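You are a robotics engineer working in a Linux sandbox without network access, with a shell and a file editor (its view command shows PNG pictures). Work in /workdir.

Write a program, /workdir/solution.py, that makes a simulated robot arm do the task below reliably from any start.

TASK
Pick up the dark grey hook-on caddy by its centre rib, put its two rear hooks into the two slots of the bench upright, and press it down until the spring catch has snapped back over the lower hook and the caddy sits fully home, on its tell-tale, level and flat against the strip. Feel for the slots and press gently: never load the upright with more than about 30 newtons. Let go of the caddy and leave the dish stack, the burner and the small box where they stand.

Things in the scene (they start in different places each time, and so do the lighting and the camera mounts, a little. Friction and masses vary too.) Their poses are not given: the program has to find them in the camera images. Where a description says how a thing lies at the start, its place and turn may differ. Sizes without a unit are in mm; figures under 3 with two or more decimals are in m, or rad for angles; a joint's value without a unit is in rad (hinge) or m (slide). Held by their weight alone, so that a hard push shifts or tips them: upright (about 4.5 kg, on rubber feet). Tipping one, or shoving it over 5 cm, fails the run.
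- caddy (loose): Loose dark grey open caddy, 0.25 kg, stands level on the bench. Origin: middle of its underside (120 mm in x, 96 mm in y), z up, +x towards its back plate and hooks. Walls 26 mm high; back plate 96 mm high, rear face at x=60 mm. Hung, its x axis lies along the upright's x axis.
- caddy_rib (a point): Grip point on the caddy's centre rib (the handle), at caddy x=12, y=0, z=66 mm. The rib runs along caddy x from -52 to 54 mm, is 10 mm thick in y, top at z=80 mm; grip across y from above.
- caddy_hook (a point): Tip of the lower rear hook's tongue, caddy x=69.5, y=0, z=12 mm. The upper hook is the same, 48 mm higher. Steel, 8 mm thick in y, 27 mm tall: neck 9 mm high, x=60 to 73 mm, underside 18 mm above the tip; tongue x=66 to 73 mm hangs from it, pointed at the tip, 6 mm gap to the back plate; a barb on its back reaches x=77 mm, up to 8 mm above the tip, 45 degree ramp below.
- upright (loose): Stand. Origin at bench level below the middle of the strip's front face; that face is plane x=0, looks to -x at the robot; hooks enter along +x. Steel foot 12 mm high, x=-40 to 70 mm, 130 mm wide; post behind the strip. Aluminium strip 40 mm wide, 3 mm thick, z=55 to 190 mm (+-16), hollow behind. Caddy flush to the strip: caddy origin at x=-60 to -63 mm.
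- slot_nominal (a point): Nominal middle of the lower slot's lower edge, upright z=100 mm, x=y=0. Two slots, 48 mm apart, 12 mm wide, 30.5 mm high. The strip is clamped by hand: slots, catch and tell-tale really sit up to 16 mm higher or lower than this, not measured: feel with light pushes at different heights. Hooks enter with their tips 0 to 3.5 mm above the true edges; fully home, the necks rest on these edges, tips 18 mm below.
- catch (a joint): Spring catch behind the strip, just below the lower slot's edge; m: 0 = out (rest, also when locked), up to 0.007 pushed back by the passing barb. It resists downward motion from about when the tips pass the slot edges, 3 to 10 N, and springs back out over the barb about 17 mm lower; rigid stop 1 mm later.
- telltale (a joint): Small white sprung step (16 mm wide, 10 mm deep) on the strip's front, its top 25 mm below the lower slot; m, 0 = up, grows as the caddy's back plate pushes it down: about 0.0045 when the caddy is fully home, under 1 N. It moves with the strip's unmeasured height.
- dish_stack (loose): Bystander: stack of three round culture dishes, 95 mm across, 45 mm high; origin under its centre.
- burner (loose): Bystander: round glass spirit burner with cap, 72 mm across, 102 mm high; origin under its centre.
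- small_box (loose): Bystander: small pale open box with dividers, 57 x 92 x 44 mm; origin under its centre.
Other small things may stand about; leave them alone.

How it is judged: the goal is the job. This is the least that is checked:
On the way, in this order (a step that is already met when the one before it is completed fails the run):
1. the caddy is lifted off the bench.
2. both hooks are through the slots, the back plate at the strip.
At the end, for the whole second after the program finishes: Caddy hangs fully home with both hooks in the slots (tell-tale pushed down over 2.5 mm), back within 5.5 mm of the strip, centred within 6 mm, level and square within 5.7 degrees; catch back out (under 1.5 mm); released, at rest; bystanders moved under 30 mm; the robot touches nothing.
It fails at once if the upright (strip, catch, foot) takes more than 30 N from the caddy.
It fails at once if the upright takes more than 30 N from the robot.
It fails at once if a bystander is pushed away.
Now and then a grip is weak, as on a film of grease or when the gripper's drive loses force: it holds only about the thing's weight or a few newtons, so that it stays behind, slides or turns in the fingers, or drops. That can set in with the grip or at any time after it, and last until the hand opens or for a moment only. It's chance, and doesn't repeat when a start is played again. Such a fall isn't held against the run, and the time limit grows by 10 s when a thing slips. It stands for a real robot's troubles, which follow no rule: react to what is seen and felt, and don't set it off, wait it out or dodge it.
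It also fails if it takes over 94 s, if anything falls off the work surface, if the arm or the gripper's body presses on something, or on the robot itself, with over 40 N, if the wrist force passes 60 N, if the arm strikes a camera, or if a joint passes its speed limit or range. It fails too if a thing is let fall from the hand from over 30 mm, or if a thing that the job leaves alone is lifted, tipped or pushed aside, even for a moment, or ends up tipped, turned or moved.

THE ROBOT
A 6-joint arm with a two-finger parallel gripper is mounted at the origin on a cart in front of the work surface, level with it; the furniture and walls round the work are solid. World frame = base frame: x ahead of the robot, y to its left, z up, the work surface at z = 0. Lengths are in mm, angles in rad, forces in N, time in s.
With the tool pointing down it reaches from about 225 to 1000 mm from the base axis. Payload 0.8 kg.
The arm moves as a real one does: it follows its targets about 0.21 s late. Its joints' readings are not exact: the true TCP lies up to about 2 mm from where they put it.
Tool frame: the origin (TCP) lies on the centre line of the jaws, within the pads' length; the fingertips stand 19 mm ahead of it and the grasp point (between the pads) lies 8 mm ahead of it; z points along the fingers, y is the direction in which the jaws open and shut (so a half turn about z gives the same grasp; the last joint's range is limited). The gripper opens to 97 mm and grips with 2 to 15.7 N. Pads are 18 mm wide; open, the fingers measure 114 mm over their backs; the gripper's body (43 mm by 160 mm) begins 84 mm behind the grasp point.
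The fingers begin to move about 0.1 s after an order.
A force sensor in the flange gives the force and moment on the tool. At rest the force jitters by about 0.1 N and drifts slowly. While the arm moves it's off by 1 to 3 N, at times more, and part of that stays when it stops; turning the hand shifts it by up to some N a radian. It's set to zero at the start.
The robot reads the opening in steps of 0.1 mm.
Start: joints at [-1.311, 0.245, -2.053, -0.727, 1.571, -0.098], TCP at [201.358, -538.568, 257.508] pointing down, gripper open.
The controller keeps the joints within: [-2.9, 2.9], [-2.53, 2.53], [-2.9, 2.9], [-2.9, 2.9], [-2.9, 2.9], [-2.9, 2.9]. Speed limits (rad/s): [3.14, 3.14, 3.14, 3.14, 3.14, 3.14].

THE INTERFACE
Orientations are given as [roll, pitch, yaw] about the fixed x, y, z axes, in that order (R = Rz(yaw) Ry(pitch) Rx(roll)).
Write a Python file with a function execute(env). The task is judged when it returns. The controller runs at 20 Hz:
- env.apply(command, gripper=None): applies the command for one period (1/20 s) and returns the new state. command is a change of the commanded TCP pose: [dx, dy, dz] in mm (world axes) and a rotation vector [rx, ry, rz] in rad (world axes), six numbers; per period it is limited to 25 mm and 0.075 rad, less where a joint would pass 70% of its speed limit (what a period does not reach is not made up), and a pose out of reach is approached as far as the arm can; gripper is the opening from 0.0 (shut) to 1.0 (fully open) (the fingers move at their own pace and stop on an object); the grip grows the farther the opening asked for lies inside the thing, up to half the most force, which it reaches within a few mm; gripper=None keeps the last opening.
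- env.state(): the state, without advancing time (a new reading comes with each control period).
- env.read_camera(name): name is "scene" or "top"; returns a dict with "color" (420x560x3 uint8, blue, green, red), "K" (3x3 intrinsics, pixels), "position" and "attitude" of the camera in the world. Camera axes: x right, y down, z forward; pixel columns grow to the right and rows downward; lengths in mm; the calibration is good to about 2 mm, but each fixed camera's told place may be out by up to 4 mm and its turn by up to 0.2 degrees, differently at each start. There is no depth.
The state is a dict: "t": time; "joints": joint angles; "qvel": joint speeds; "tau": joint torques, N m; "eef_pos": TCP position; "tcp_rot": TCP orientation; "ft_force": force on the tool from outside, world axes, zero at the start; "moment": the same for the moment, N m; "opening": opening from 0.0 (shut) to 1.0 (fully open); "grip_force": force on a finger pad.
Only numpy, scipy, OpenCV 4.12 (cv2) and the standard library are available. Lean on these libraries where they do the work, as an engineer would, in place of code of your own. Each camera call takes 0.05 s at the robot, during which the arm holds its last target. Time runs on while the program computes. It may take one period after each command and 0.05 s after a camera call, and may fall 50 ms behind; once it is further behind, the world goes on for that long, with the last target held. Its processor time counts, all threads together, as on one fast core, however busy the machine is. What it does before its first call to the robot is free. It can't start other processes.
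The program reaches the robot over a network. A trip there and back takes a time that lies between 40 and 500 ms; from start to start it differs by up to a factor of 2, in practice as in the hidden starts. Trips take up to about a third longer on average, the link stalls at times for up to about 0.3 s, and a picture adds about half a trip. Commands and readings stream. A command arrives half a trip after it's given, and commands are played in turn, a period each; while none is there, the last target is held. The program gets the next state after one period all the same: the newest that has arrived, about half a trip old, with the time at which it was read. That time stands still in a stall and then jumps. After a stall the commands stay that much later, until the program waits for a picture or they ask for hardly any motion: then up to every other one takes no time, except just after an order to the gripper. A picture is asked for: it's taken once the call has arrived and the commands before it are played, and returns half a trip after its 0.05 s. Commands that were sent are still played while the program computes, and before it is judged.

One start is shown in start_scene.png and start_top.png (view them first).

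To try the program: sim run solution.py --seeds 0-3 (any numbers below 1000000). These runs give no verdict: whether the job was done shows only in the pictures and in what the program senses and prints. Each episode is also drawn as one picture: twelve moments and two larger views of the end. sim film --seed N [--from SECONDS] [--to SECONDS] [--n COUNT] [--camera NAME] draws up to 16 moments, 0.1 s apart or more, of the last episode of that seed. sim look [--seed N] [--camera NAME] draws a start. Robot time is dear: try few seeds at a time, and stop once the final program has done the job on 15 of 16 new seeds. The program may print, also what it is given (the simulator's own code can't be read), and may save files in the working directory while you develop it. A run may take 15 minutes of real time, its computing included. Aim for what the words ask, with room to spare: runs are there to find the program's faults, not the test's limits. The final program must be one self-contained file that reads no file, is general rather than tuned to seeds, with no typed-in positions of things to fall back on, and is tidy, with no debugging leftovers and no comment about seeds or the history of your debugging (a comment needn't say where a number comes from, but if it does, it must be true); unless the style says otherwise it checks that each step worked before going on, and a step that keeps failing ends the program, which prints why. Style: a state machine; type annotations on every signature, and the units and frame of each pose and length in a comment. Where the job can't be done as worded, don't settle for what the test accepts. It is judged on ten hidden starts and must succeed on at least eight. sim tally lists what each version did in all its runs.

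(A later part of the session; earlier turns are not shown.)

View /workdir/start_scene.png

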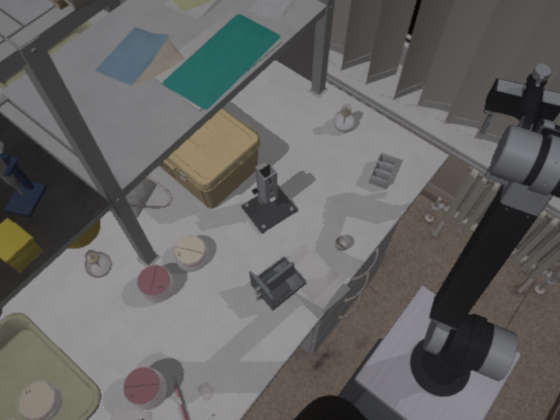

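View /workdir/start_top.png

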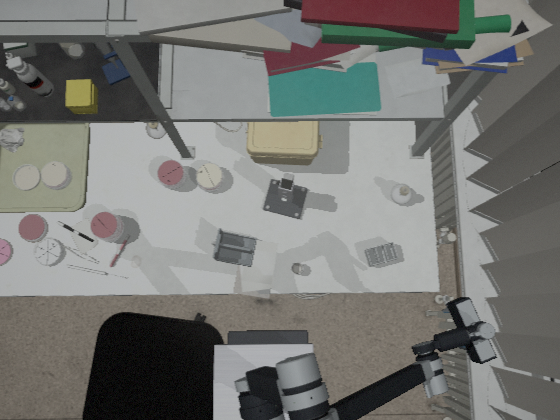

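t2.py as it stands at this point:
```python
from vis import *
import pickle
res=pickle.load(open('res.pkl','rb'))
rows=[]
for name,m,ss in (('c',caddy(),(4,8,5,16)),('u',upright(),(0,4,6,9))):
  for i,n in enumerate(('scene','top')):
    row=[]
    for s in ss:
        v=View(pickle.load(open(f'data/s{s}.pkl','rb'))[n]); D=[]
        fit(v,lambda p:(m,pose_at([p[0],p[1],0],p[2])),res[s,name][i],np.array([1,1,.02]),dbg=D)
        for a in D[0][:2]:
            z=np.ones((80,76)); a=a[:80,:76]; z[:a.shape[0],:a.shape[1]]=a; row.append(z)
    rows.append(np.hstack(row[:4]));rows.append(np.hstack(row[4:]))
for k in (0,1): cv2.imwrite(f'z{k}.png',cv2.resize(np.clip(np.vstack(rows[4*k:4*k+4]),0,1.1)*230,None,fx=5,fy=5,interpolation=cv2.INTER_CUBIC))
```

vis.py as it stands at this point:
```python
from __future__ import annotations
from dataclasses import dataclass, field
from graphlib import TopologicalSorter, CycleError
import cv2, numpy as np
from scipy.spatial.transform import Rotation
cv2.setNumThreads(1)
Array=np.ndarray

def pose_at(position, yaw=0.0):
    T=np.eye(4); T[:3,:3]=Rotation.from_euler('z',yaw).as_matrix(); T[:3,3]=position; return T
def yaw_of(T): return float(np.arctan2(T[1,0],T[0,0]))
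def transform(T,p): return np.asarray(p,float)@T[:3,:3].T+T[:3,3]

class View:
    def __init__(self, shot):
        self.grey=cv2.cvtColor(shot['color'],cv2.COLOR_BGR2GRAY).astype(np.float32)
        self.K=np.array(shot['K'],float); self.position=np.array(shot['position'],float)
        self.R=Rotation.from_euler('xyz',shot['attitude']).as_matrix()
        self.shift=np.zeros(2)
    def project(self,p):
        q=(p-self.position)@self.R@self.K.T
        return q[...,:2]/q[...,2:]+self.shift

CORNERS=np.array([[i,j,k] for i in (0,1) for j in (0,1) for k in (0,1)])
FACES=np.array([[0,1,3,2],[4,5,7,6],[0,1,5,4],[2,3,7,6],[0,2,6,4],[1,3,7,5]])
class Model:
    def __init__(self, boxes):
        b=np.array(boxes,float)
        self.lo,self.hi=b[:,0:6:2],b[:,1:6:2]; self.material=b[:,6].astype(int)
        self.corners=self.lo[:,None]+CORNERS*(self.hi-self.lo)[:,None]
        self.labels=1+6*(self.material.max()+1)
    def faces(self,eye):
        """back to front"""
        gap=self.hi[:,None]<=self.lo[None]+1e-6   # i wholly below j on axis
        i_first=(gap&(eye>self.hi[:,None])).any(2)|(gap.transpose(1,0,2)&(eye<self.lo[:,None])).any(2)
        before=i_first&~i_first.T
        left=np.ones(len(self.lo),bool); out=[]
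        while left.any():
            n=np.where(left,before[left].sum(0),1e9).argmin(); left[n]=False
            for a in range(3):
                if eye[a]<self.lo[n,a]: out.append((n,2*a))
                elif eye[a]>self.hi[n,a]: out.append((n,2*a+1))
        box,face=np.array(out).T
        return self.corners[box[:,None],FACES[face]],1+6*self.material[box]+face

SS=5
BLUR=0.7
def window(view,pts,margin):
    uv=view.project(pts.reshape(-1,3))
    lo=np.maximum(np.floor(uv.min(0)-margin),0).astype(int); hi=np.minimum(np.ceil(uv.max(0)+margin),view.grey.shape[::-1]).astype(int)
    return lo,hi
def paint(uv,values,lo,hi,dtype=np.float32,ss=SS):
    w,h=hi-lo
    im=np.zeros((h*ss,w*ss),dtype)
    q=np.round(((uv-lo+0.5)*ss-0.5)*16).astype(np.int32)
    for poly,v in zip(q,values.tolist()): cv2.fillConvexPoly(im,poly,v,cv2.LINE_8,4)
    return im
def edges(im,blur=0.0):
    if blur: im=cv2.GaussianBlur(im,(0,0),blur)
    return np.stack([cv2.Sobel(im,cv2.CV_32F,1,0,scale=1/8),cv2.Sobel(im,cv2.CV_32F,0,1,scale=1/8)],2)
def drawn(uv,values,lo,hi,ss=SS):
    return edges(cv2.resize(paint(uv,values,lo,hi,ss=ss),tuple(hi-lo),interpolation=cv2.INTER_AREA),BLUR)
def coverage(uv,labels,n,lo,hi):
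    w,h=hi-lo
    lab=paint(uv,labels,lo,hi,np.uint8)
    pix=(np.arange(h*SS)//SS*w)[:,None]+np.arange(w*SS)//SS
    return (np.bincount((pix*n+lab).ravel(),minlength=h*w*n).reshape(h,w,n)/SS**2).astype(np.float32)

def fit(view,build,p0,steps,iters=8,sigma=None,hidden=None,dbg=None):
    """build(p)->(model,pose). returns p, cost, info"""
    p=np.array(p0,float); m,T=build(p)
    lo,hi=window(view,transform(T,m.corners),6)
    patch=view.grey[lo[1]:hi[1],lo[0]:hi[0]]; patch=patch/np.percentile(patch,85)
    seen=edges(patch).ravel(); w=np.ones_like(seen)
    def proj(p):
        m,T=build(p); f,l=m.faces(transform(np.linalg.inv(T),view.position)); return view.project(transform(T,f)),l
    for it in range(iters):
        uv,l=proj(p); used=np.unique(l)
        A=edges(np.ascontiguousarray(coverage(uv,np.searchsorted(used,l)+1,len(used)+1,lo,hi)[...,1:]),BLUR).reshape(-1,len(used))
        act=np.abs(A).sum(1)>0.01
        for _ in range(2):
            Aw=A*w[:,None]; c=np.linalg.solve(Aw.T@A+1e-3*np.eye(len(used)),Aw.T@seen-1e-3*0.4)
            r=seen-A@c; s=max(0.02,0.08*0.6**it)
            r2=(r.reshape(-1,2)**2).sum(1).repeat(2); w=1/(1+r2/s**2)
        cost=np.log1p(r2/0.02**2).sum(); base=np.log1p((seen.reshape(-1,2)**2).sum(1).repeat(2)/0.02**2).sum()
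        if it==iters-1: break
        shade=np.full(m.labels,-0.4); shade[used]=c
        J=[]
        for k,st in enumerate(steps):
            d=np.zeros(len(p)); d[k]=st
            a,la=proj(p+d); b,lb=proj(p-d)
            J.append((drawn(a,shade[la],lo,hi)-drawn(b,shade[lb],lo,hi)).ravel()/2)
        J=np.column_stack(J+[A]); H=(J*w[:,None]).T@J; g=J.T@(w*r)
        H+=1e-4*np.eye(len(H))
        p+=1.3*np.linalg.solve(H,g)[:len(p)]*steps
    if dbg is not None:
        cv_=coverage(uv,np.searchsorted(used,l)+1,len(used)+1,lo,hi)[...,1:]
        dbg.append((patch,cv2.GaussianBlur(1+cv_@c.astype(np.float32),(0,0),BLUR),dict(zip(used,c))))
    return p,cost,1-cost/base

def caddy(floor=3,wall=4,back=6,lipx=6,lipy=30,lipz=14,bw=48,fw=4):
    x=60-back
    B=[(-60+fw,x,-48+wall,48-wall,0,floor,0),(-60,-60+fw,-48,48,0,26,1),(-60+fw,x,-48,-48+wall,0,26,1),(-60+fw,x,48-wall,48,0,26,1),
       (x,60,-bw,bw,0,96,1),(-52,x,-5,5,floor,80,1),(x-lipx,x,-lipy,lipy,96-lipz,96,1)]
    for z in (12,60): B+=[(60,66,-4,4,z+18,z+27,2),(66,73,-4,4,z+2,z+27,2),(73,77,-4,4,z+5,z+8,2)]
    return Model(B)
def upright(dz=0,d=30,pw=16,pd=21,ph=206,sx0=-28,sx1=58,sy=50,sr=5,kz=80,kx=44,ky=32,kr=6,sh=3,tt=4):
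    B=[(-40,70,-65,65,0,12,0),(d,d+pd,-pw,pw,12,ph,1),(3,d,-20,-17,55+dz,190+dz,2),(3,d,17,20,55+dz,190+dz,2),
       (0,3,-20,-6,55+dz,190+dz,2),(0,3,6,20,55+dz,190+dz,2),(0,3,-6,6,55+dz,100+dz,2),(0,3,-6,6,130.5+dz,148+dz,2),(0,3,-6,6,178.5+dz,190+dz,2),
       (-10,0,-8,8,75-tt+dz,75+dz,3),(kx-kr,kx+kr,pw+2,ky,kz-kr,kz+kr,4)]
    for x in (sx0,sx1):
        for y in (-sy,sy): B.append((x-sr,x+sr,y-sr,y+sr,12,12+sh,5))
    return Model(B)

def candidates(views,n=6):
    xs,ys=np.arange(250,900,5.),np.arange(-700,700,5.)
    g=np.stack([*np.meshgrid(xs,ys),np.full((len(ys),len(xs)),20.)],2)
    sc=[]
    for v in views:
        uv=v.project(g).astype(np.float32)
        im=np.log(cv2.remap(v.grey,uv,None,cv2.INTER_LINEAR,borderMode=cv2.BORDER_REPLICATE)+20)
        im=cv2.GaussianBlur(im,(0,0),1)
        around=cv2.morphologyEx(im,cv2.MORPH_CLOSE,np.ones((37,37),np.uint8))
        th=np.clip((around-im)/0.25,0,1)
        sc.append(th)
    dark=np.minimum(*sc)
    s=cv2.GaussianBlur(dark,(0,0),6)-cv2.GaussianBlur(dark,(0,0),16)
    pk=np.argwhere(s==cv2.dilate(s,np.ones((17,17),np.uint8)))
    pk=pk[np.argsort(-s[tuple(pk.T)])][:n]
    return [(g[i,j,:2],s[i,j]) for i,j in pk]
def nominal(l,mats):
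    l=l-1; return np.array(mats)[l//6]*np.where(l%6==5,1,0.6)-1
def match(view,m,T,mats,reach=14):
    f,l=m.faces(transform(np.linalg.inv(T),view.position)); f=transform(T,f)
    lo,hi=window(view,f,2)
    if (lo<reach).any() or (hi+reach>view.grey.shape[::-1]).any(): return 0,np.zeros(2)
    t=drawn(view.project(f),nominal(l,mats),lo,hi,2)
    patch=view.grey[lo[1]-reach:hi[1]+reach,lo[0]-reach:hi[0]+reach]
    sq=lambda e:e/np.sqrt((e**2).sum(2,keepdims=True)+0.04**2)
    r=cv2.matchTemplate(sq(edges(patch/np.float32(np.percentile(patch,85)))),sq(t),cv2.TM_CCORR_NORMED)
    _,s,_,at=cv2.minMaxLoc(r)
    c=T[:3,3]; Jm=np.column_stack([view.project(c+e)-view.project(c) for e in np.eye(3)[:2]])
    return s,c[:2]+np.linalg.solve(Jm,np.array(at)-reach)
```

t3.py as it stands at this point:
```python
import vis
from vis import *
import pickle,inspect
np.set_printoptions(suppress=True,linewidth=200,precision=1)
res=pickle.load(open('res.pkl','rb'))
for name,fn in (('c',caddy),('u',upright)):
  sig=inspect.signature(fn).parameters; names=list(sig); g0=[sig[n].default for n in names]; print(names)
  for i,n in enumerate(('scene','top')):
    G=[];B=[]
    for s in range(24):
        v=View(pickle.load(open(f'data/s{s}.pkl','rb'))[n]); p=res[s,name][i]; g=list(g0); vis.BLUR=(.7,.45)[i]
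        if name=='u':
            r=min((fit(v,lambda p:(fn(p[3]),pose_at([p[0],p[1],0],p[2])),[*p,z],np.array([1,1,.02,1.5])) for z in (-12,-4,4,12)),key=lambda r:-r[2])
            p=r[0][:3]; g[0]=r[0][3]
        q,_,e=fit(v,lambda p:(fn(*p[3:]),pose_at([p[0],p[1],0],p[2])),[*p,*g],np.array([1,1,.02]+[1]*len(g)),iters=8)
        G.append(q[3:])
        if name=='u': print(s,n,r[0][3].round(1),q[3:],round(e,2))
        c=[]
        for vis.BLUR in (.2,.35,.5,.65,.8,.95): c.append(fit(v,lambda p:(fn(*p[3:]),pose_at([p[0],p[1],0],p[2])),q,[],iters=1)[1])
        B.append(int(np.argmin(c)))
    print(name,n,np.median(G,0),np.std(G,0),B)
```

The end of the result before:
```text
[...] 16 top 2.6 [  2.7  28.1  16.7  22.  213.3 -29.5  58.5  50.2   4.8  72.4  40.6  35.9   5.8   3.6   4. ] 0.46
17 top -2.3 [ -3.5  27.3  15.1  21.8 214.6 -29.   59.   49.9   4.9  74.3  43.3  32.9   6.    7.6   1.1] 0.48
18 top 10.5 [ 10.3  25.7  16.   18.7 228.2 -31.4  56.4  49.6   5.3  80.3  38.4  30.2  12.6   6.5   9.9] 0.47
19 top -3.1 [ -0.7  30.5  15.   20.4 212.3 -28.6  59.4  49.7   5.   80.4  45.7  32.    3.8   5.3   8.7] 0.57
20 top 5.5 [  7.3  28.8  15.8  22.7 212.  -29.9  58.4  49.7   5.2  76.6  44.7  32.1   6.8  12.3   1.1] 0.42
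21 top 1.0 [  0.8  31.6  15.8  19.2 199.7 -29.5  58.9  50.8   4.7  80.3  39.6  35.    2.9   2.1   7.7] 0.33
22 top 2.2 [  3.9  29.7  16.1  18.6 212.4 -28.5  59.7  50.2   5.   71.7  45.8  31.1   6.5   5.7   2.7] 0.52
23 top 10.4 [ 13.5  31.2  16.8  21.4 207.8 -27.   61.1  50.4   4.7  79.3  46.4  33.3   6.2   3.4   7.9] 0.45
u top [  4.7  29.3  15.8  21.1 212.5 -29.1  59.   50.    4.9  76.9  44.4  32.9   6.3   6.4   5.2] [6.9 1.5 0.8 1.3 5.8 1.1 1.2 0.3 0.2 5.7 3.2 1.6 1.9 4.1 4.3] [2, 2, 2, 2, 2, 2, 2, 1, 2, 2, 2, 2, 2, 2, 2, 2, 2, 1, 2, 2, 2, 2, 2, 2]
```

```bash
cd /workdir; export OMP_NUM_THREADS=1 OPENBLAS_NUM_THREADS=1; sed -i 's/kz-kr,kz+kr/kz+dz-kr,kz+dz+kr/; s/def upright(.*/def upright(dz=0,d=30,pw=16,pd=20,ph=206,sx0=-28.5,sx1=58.5,sy=50,sr=5,kz=74,kx=44,ky=32,kr=6,sh=3,tt=4):/' vis.py; cat > t4.py <<'E'
import vis
from vis import *
import pickle
np.set_printoptions(suppress=True,linewidth=220,precision=1)
res=pickle.load(open('res.pkl','rb'))
Z=np.arange(-18,18.1,2); rows=[[],[]]
for s in range(24):
  for i,n in enumerate(('scene','top')):
    v=View(pickle.load(open(f'data/s{s}.pkl','rb'))[n]); p=res[s,'u'][i]; vis.BLUR=(.65,.5)[i]
    R=[fit(v,lambda p:(upright(z),pose_at([p[0],p[1],0],p[2])),p,np.array([1,1,.02]),iters=6) for z in Z]
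    e=np.array([r[2] for r in R]); k=e.argmax()
    print(s,n[0],Z[k],(e*100).round().astype(int))
    if s in (11,16,9,8):
        D=[];fit(v,lambda p:(upright(Z[k]),pose_at([p[0],p[1],0],p[2])),R[k][0],np.array([1,1,.02]),dbg=D)
        for a in D[0][:2]:
            z=np.ones((80,76)); a=a[:80,:76]; z[:a.shape[0],:a.shape[1]]=a; rows[i].append(z)
cv2.imwrite('z1.png',cv2.resize(np.clip(np.vstack([np.hstack(r[k:k+4]) for r in rows for k in (0,4)]),0,1.1)*230,None,fx=5,fy=5,interpolation=cv2.INTER_CUBIC))
E
python3 t4.py
```

View /workdir/z1.png

```text
0 s 14.0 [32 32 32 32 33 33 34 35 36 38 42 44 47 49 50 53 54 52 46]
0 t 8.0 [35 36 36 37 38 39 40 41 42 43 44 44 46 46 45 45 42 42 40]
1 s 2.0 [29 30 30 31 33 34 35 37 39 40 41 40 37 34 32 30 29 27 26]
1 t 2.0 [32 32 33 34 34 35 36 36 37 38 39 38 38 37 37 36 35 34 34]
2 s 8.0 [27 25 24 25 27 29 33 35 36 36 39 44 48 49 47 44 40 37 34]
2 t 8.0 [37 38 38 39 39 40 40 41 42 43 44 45 45 46 46 45 44 43 42]
3 s -10.0 [35 38 39 42 45 44 42 37 35 31 28 27 24 22 21 20 19 20 19]
3 t -10.0 [39 40 40 41 42 42 41 41 40 39 38 37 36 35 34 34 33 32 32]
4 s 8.0 [29 29 29 30 31 32 33 35 37 40 42 43 45 46 46 40 34 31 29]
4 t 10.0 [38 38 38 39 40 39 40 41 41 42 43 44 45 45 46 46 45 45 44]
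5 s -8.0 [42 44 47 50 53 53 51 47 43 39 38 37 36 35 34 33 33 32 32]
5 t -8.0 [45 46 46 46 47 48 47 47 46 46 45 45 44 44 43 43 42 42 42]
6 s 18.0 [35 35 36 35 36 36 37 36 37 39 39 40 43 46 49 53 54 55 56]
6 t 14.0 [42 42 42 42 43 43 43 44 44 45 46 46 47 48 49 49 49 49 48]
7 s 0.0 [22 22 23 23 24 25 26 28 31 32 31 28 26 24 23 21 20 19 19]
7 t -6.0 [29 30 31 31 32 33 34 33 33 32 32 31 30 29 28 28 27 26 25]
8 s 14.0 [29 29 29 29 30 30 31 32 33 35 37 40 43 45 45 46 47 46 43]
8 t 10.0 [35 35 35 35 36 37 38 38 40 41 41 43 43 43 44 42 41 40 38]
9 s 10.0 [28 28 29 29 29 30 31 32 34 35 37 40 41 42 42 42 35 30 27]
9 t 10.0 [35 36 36 36 37 38 38 39 39 40 41 42 43 44 44 43 43 42 41]
10 s 6.0 [33 34 34 34 34 35 35 37 39 41 44 47 49 49 46 42 39 38 36]
10 t 4.0 [41 42 42 43 43 44 45 46 47 48 49 50 50 49 49 48 47 46 45]
11 s -10.0 [32 34 35 37 38 38 37 36 34 33 31 30 29 28 27 27 26 26 25]
11 t 2.0 [39 39 39 40 40 40 41 41 42 42 42 42 42 41 41 40 40 39 39]
12 s 0.0 [38 39 39 41 42 43 44 48 50 52 52 48 45 41 39 37 36 35 34]
12 t 0.0 [43 43 45 46 46 47 48 48 48 49 48 48 47 46 46 45 44 44 43]
13 s -8.0 [41 43 45 48 49 51 50 47 44 40 38 37 36 35 34 33 33 32 32]
13 t -10.0 [50 51 52 52 52 52 52 51 51 50 49 49 49 48 48 47 46 46 46]
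14 s 8.0 [34 34 34 35 35 37 39 41 44 47 49 50 52 55 54 51 47 42 40]
14 t 10.0 [36 37 37 38 38 38 39 40 41 43 43 44 45 46 46 46 46 46 45]
15 s 0.0 [26 27 28 28 29 30 32 33 34 37 36 35 33 31 29 26 25 25 24]
15 t 0.0 [45 46 46 47 48 49 49 50 50 51 50 50 49 48 48 47 46 46 45]
16 s 8.0 [26 27 28 29 30 30 32 35 37 40 41 42 44 47 46 41 34 29 26]
16 t 4.0 [37 38 38 38 39 40 41 41 42 43 43 43 43 42 42 42 42 42 41]
17 s -4.0 [34 34 35 36 39 42 45 47 47 45 40 37 35 33 31 30 29 28 28]
17 t -6.0 [38 40 41 42 44 45 45 44 42 39 39 38 37 35 34 32 31 30 30]
18 s 14.0 [26 27 27 28 28 28 29 30 30 31 32 35 37 40 43 43 43 43 42]
18 t 10.0 [35 35 35 35 35 36 37 38 39 39 41 41 42 43 43 43 42 42 41]
19 s 0.0 [39 39 40 41 41 43 45 48 51 52 51 48 45 41 40 38 37 36 36]
19 t -2.0 [46 48 49 50 50 52 51 52 52 52 51 50 50 49 48 47 46 46 46]
20 s 2.0 [31 31 32 32 34 35 38 41 44 47 48 45 42 39 37 35 34 33 31]
20 t 8.0 [32 33 33 34 35 35 37 38 38 38 39 39 40 40 40 39 39 38 38]
21 s 2.0 [16 17 17 18 18 18 19 20 20 21 23 23 23 22 21 20 19 18 17]
21 t 2.0 [27 28 28 28 29 29 30 30 31 31 31 31 30 29 29 28 27 27 27]
22 s 6.0 [36 36 36 37 38 38 39 41 44 49 53 54 54 51 46 42 39 37 36]
22 t 2.0 [40 40 41 41 42 43 44 46 47 48 48 48 47 46 45 44 43 42 41]
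23 s 6.0 [22 23 24 24 25 26 29 31 33 35 37 38 38 38 36 33 31 27 26]
23 t 10.0 [32 32 33 33 34 35 36 37 38 39 40 40 40 41 41 41 40 39 37]
[ WARN:0@36.288] global loadsave.cpp:1063 imwrite_ Unsupported depth image for selected encoder is fallbacked to CV_8U.
```

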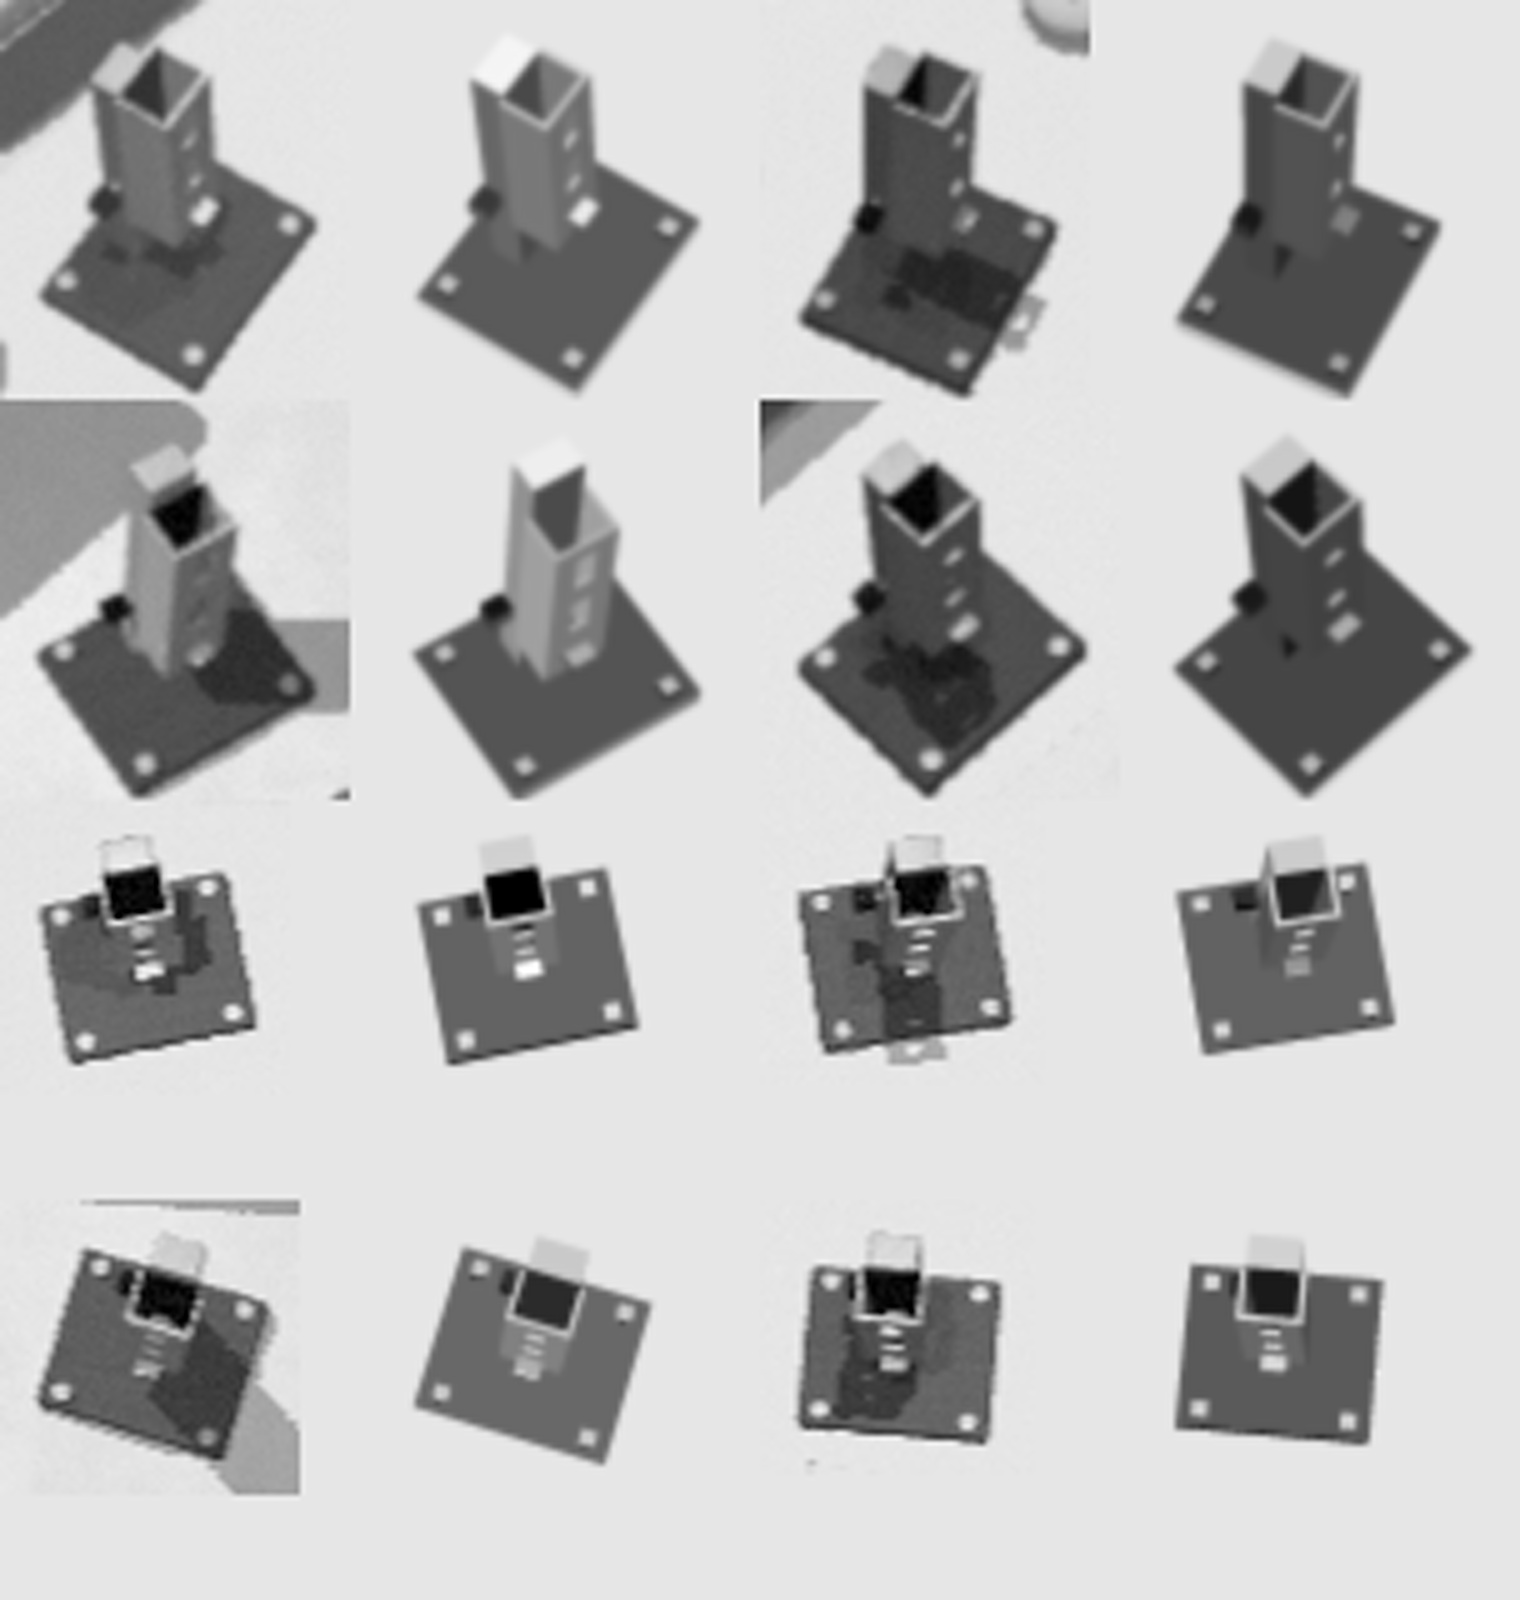

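```bash
cd /workdir; export OMP_NUM_THREADS=1 OPENBLAS_NUM_THREADS=1; python3 - <<'E'
s=open('vis.py').read()
s=s.replace("""        for _ in range(2):
            Aw=A*w[:,None]; c=np.linalg.solve(Aw.T@A+1e-3*np.eye(len(used)),Aw.T@seen-1e-3*0.4)""","""        top=(used-1)//6*6+6
        P=np.eye(len(used))-0.6*(used==top[:,None]); P=P[(used!=top)&np.isin(top,used)]*LAM
        PP=P.T@P+1e-3*np.eye(len(used)); Pb=-PP@np.ones(len(used))+0.6e-3
        for _ in range(2):
            Aw=A*w[:,None]; c=np.linalg.solve(Aw.T@A+PP,Aw.T@seen+Pb)""")
s=s.replace("        H+=1e-4*np.eye(len(H))","        H+=1e-4*np.eye(len(H)); H[len(p):,len(p):]+=PP; g[len(p):]+=Pb-PP@c")
s=s.replace("SS=5","SS=5\nLAM=1.0").replace("sr=5,kz=74","sr=5.3,kz=74").replace("sh=3,tt","sh=2,tt")
open('vis.py','w').write(s)
E
cat > t5.py <<'E'
import vis,sys
from vis import *
import pickle
np.set_printoptions(suppress=True,linewidth=220,precision=2)
res=pickle.load(open('res.pkl','rb')); vis.LAM=float(sys.argv[1]); O=[]
for s in range(24):
  U=[];C=[]
  for i,n in enumerate(('scene','top')):
    v=View(pickle.load(open(f'data/s{s}.pkl','rb'))[n]); p=res[s,'u'][i]; vis.BLUR=(.65,.5)[i]
    U.append(max((fit(v,lambda p:(upright(p[3]),pose_at([p[0],p[1],0],p[2])),[*p,z],np.array([1,1,.02,1.5]),iters=10) for z in (-10,0,10)),key=lambda r:r[2])[0])
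    m=caddy();C.append(fit(v,lambda p:(m,pose_at([p[0],p[1],0],p[2])),res[s,'c'][i],np.array([1,1,.02]))[0])
  du=U[1]-U[0];dc=C[1]-C[0]
  O.append([U[0][3],du[3],du[2]*57,dc[2]*57,*(du-[*dc,0])[:2]])
O=np.array(O); print(sys.argv[1],O[:,:2].T.round(1),O.mean(0),O.std(0),sep='\n')
E
for l in 0.3 0.7 1.5 3; do python3 t5.py $l > o$l.txt & done; wait; cat o0.3.txt o0.7.txt o1.5.txt o3.txt
```

```text
0.3
[[  9.4   1.    7.8 -11.4   3.1  -8.9  14.5   0.1   9.6   5.9   6.8  -8.2   0.3  -8.7   3.5  -0.1   2.5  -3.9  11.9   0.1   1.    4.2   4.8   3.8]
 [ -2.   -1.1  -3.1   2.    3.   -0.3  -1.7  -6.3  -1.    2.8  -3.    8.7  -6.1  -2.6   3.1   0.2   1.2  -3.7  -1.   -6.4   1.   -3.9  -4.7   1.7]]
[ 2.05 -0.96 -0.08 -0.06  0.61 -1.44]
[6.53 3.49 0.32 0.25 1.65 2.  ]
0.7
[[  8.5  -3.1  -0.3 -15.1   1.8 -13.8  13.8  -4.8   8.9   5.5   4.1 -11.   -5.  -13.3   2.4  -1.    1.5  -6.5  11.6  -5.8  -0.1   3.9  -0.2   2.9]
 [ -0.9   1.5   2.3   2.   -0.2   3.6  -0.6  -4.3  -0.8   4.1  -5.4   9.3  -1.7   1.6  -0.3   1.5   5.6  -1.6  -0.4  -2.9  -3.6  -3.   -0.8  -0.3]]
[-0.64  0.19 -0.21 -0.07 -0.13 -0.21]
[7.64 3.22 0.39 0.25 1.34 1.26]
1.5
[[  8.2  -7.3  -1.7 -15.9   1.3 -17.3  13.3  -8.7   7.9   5.2  -0.7 -11.8  -7.1 -15.6   1.6  -1.    1.2  -9.8  11.1  -9.4  -2.    3.7  -4.5   2.1]
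 [  0.1   3.7   2.5   2.1  -0.2   6.   -0.1  -1.4   2.5   3.8  -1.8   7.4   0.2   3.7  -0.5   2.4   6.9   1.7   1.3   1.   -2.4  -2.5   2.3  -0.8]]
[-2.38  1.58 -0.14 -0.07 -0.72  0.57]
[8.34 2.68 0.34 0.26 1.12 0.81]
3
[[  7.8  -7.3  -2.  -16.2   1.1 -17.4  13.2  -9.1   8.    4.8  -0.9 -11.   -7.6 -15.9   1.2  -1.2   0.9 -10.5  10.9  -9.5  -2.6   3.7  -4.8   1.9]
 [  0.7   3.6   2.8   2.7  -0.3   6.5  -0.1  -1.2   1.8   3.3  -1.6   5.9   0.6   3.9  -0.6   2.7   7.3   2.3   1.8   1.2  -2.2  -2.8   2.6  -1.1]]
[-2.6   1.67 -0.11 -0.07 -0.78  0.71]
[8.34 2.62 0.37 0.26 1.12 0.84]
```

```bash
cd /workdir; export OMP_NUM_THREADS=1 OPENBLAS_NUM_THREADS=1; sed -i 's/^LAM=.*/LAM=1.5/' vis.py; sed -i "s/(('c',caddy),('u',upright))/(('u',upright),('c',caddy))/; s/(.7,.45)/(.65,.5)/; s/iters=8/iters=14/" t3.py; python3 t3.py
```

```text
['dz', 'd', 'pw', 'pd', 'ph', 'sx0', 'sx1', 'sy', 'sr', 'kz', 'kx', 'ky', 'kr', 'sh', 'tt']
0 scene 8.3 [  7.   31.9  16.5  17.4 198.2 -28.4  59.8  50.2   5.   73.2  46.5  31.9   5.2  -0.8   4.5] 0.49
1 scene -6.6 [ -7.7  32.4  13.7  19.4 194.8 -29.4  58.4  49.9   4.7  70.7  43.9  28.9   4.8   4.1  -1.1] 0.39
2 scene -1.6 [ -2.2  31.2  15.6  19.8 193.8 -28.5  59.6  50.2   4.9  69.7  45.8  29.9   6.2  -2.8   3. ] 0.41
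3 scene -15.9 [-16.2  32.6  14.2  19.8 192.6 -29.   58.9  50.1   4.9  69.4  46.6  28.7   5.3   1.3   4.4] 0.45
4 scene 1.5 [  0.9  30.2  16.   20.  198.4 -29.   59.5  50.2   4.9  68.7  48.2  29.8   5.5   1.5   5.5] 0.43
5 scene -16.6 [-18.7  30.6  14.4  21.  195.2 -30.1  57.8  50.1   4.8  64.7  48.8  27.1   5.4   2.4   0.6] 0.46
6 scene 13.7 [ 12.6  33.5  16.8  16.6 198.9 -28.8  59.6  49.9   4.9  74.3  45.3  31.1   5.4  -0.    4.2] 0.56
7 scene -8.0 [ -9.8  30.6  16.2  16.8 195.2 -28.2  59.4  50.    4.8  73.1  47.3  31.4   4.6   0.6   2.8] 0.28
8 scene 7.9 [  6.6  32.2  17.1  17.6 196.7 -29.   59.5  50.2   4.9  74.7  45.3  31.3   5.5  -0.9   1.4] 0.44
9 scene 5.2 [  4.4  33.3  14.6  18.5 194.5 -28.2  60.4  50.    4.9  70.4  45.5  28.    5.6   1.1  11.2] 0.43
10 scene -0.6 [ -1.9  26.8  15.8  21.7 200.8 -30.4  60.   50.1   4.8  74.3  46.3  31.5   4.7   3.6   4.4] 0.44
11 scene -11.0 [-12.9  36.3  16.3  15.6 188.6 -26.1  62.1  50.3   5.   70.   47.7  31.7   5.1  -2.3   0.4] 0.32
12 scene -7.0 [ -9.   28.9  15.1  21.8 196.2 -29.4  58.9  50.3   5.   66.   48.5  29.8   5.5   0.9   0.4] 0.46
13 scene -15.1 [-16.4  30.2  15.   21.2 197.1 -28.8  59.4  50.1   5.1  66.1  48.5  29.8   5.4   1.3   3.3] 0.45
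14 scene 1.7 [  1.4  31.2  15.3  19.8 195.4 -29.5  58.4  50.2   4.8  74.8  42.9  30.7   4.1   1.3   5.9] 0.5
15 scene -1.1 [ -1.9  29.9  15.6  18.  199.5 -29.3  58.8  49.8   5.   68.   48.6  30.1   5.3   1.9   0.5] 0.39
16 scene 1.2 [ -0.   31.2  15.3  19.3 197.7 -28.8  60.   49.9   5.1  69.1  47.4  29.5   5.4   0.2  -0.6] 0.41
17 scene -9.0 [-11.9  31.6  14.3  21.  193.  -28.6  60.6  50.2   5.1  69.2  47.8  28.4   5.3   0.3   1.8] 0.44
18 scene 11.0 [ 10.4  31.   16.9  15.7 203.  -29.1  59.1  50.    4.9  73.2  46.   31.1   5.5  -0.7   2.7] 0.46
19 scene -8.5 [-10.9  24.9  14.5  26.4 197.2 -29.8  58.   49.9   4.9  59.3  51.6  28.7   5.8   1.8   0. ] 0.46
20 scene -1.1 [ -4.1  26.9  13.4  25.2 195.1 -30.4  57.4  50.    4.6  65.7  46.7  28.2   5.2   5.3   6.9] 0.39
21 scene 3.9 [  4.   27.2  16.8  22.1 204.6 -31.2  57.1  50.    4.5  77.8  43.1  31.1   4.6   7.3  -1.7] 0.24
22 scene -4.2 [ -5.1  30.4  15.6  20.6 194.2 -29.8  59.   50.    4.8  73.7  44.7  30.1   5.3   1.1   3.4] 0.51
23 scene 2.3 [  0.4  31.6  18.4  15.7 193.9 -28.2  59.9  50.1   4.8  84.9  40.4  34.8   5.2  -1.5   0.4] 0.33
u scene [ -2.1  31.1  15.6  19.8 195.8 -29.   59.4  50.1   4.9  70.2  46.5  30.    5.3   1.1   2.7] [8.5 2.4 1.2 2.7 3.4 1.  1.1 0.1 0.1 5.  2.3 1.6 0.4 2.2 2.9] [3, 3, 3, 3, 3, 3, 3, 3, 3, 3, 3, 4, 3, 3, 3, 3, 3, 3, 3, 3, 3, 3, 3, 4]
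0 top 8.3 [  7.4  26.   15.2  21.  216.4 -28.8  59.8  50.4   4.8  75.2  44.2  33.1   5.5  -1.4  -0.7] 0.43
1 top -3.5 [ -1.3  25.5  14.8  22.4 218.  -30.3  57.3  49.6   4.5  44.2  50.5  29.9   6.   14.5   3.4] 0.33
2 top 1.1 [  1.3  28.3  14.7  21.4 213.7 -26.3  62.9  50.8   4.7  68.6  45.4  33.3   6.3 -17.4  -1.1] 0.42
3 top -13.2 [-16.4  28.8  14.7  23.5 198.6 -29.1  59.7  50.1   4.7  58.6  44.8  33.9   9.8  -1.2  -0.9] 0.37
4 top 1.4 [  0.8  28.3  15.9  21.1 214.4 -29.9  57.8  49.9   4.6  74.4  43.3  33.7   5.8   5.1   4.7] 0.4
5 top -11.4 [-10.4  30.2  15.2  21.3 212.8 -28.5  59.8  50.2   4.6  76.4  46.6  39.9   7.4   1.2  -3.9] 0.38
6 top 13.2 [ 13.8  30.5  15.7  20.2 215.1 -28.3  59.8  50.4   4.4  61.1  46.5  33.4   5.7  -0.2  -0.7] 0.51
7 top -9.9 [-10.9  27.1  15.5  22.1 204.5 -28.9  59.4  50.5   4.7  71.4  43.9  35.2   7.8   1.4  -0.4] 0.29
8 top 10.4 [  8.8  29.   17.   22.  209.6 -28.7  59.6  50.4   4.9  81.4  42.8  33.9   5.8   0.   -1.7] 0.39
9 top 8.9 [ 11.2  27.8  15.3  22.5 214.6 -27.9  60.4  49.9   4.6  59.3  47.   32.    6.7   4.    8. ] 0.39
10 top -2.7 [ -4.9  30.3  15.7  20.5 201.8 -29.1  59.8  50.4   4.7  71.6  44.1  33.    3.9  -2.9  -2.6] 0.42
11 top -4.3 [ -2.2  29.3  15.6  20.7 222.3 -27.5  59.9  50.1   4.3  69.   44.5  33.5   6.2   3.5   6.9] 0.39
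12 top -6.9 [ -7.9  29.9  15.   21.1 210.8 -28.6  59.6  49.9   4.5  73.6  41.8  28.4  11.2  -1.   -0.6] 0.38
13 top -12.1 [-10.6  29.5  14.   22.4 206.2 -29.6  58.7  50.2   4.4  74.4  48.9  34.8   3.7   6.5  -1.5] 0.51
14 top 1.2 [  1.1  28.2  14.9  22.6 205.2 -31.8  56.2  49.8   4.6  72.2  43.3  33.3   5.5  12.    3.5] 0.43
15 top 1.7 [  1.3  30.7  14.8  20.9 205.  -29.   59.1  50.    4.7  71.8  43.8  29.6  12.8   1.8  -0.7] 0.47
16 top 7.7 [  8.4  29.2  14.4  21.5 216.  -28.7  59.5  50.    4.6  75.7  41.5  39.6   3.9   3.4  -2. ] 0.39
17 top -8.1 [ -8.7  27.6  15.1  22.4 207.4 -28.   60.7  50.    4.7  67.1  47.2  32.    6.   -0.9   0.6] 0.42
18 top 12.4 [ 10.6  29.1  14.4  20.4 208.2 -31.2  56.6  49.6   4.9  74.2  43.8  27.2  13.    9.   -3.7] 0.41
19 top -8.5 [ -8.8  29.9  14.6  21.8 202.4 -29.1  59.3  49.9   4.5  73.2  42.9  31.3  13.7  -0.5  -5.6] 0.43
20 top -4.7 [ -4.1  26.1  13.9  24.3 208.9 -32.3  55.7  50.3   4.4  76.6  43.2  32.2   6.7  16.5   6.6] 0.39
21 top 1.2 [  1.   31.2  15.6  19.  201.9 -27.8  61.2  50.9   4.6  74.7  41.3  34.3   3.1  -3.9   2.7] 0.31
22 top -2.5 [ -2.8  27.7  14.6  23.5 205.5 -29.7  58.9  50.2   4.7  48.4  49.3  30.2   7.    3.4  -5.2] 0.39
23 top 1.4 [  0.4  26.7  16.1  22.9 209.7 -29.   59.2  50.3   4.7  68.5  45.5  32.8   5.4   0.   -2.3] 0.37
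u top [ -0.4  28.9  15.   21.6 209.2 -28.9  59.6  50.2   4.6  72.   44.1  33.2   6.1   1.3  -0.7] [7.9 1.5 0.7 1.2 5.8 1.3 1.6 0.3 0.1 8.8 2.4 2.8 2.9 6.6 3.7] [1, 2, 1, 1, 1, 1, 2, 1, 1, 1, 2, 2, 1, 2, 2, 1, 1, 1, 1, 1, 2, 1, 1, 2]
['floor', 'wall', 'back', 'lipx', 'lipy', 'lipz', 'bw', 'fw']
c scene [-0.2  4.3  6.   5.8 29.5 14.2 47.   3.7] [3.1 0.7 0.9 1.  1.3 8.9 0.4 1. ] [3, 4, 3, 3, 3, 3, 3, 3, 3, 3, 3, 3, 3, 4, 3, 4, 4, 3, 3, 3, 3, 3, 3, 3]
c top [-0.3  3.9  6.2  5.2 29.5 18.9 47.   3. ] [3.  1.1 1.1 0.8 1.  6.  0.6 2. ] [2, 2, 2, 2, 2, 2, 2, 2, 2, 2, 2, 2, 2, 2, 2, 2, 2, 2, 2, 1, 2, 1, 2, 2]
```

```bash
cd /workdir; export OMP_NUM_THREADS=1 OPENBLAS_NUM_THREADS=1; sed -i 's/def upright(.*/def upright(dz=0,d=30,pw=15,pd=21,ph=197,sx0=-29,sx1=59,sy=50,sr=4.8,kz=70,kx=46,ky=30,kr=5.5,sh=1.5,tt=3):/' vis.py; for l in 0.7 1.5 3; do python3 t5.py $l > o$l.txt & done; wait; cat o0.7.txt o1.5.txt o3.txt
python3 - <<'E'
from vis import *
import pickle
d=pickle.load(open('data/s4.pkl','rb')); V=[View(d[n]) for n in ('scene','top')]
im=[d[n]['color'].copy() for n in ('scene','top')]
for z,c in ((500,(0,0,255)),(600,(0,255,0)),(700,(255,0,0))):
  for x in (650,750):
    for v,i in zip(V,im):
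        a=v.project(np.array([[x,-500,z],[x,300,z]])).astype(int); cv2.line(i,a[0],a[1],c,1)
cv2.imwrite('z.png',cv2.resize(np.hstack(im),None,fx=1.6,fy=1.6))
E
```

View /workdir/z.png

```text
0.7
[[  8.1  -6.6  -0.7 -15.6   1.3 -17.3  13.8  -8.1   8.3   4.9  -1.1 -11.9  -7.3 -15.7   1.9  -1.    1.1  -8.7  11.6  -9.1  -2.7   3.1  -4.4   2.9]
 [ -1.5   2.1   0.8   1.2  -0.4   4.9  -1.5  -3.4  -1.5   3.8  -2.9   8.5   1.    2.7  -0.6   1.1   4.4  -1.   -0.8  -0.3  -1.3  -3.4   1.3  -2.1]]
[-2.22  0.46 -0.08 -0.07 -0.54  0.42]
[8.35 2.8  0.32 0.25 1.19 0.85]
1.5
[[  7.9  -7.6  -1.7 -15.9   1.2 -18.1  13.3  -9.5   7.8   4.2  -1.6 -12.5  -8.  -16.6   1.2  -1.3   0.8 -10.5  10.9  -9.8  -5.5   2.9  -4.7   2.5]
 [ -0.5   3.1   2.4   1.2   0.5   4.5  -0.8  -1.4   0.2   3.6  -1.8   8.5   1.6   4.    0.1   2.    6.1   1.2   0.7   0.7   0.6  -2.9   1.3  -1.8]]
[-2.94  1.38 -0.09 -0.07 -0.82  0.78]
[8.51 2.58 0.3  0.26 1.03 0.77]
3
[[  8.1  -7.7  -1.9 -16.2   1.  -18.3  13.2  -9.7   7.9   4.1  -1.8 -11.9  -8.2 -16.7   1.   -1.4   0.9 -10.5  10.6 -10.   -5.9   3.   -4.9   2.2]
 [ -0.6   3.3   2.8   1.4   0.6   4.3  -0.9  -1.1   0.3   2.6  -1.5   7.    1.1   4.2   0.3   2.4   6.3   1.6   1.3   1.    1.2  -2.8   1.5  -1.5]]
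[-3.04  1.44 -0.09 -0.07 -0.85  0.86]
[8.53 2.36 0.34 0.26 1.04 0.75]
```

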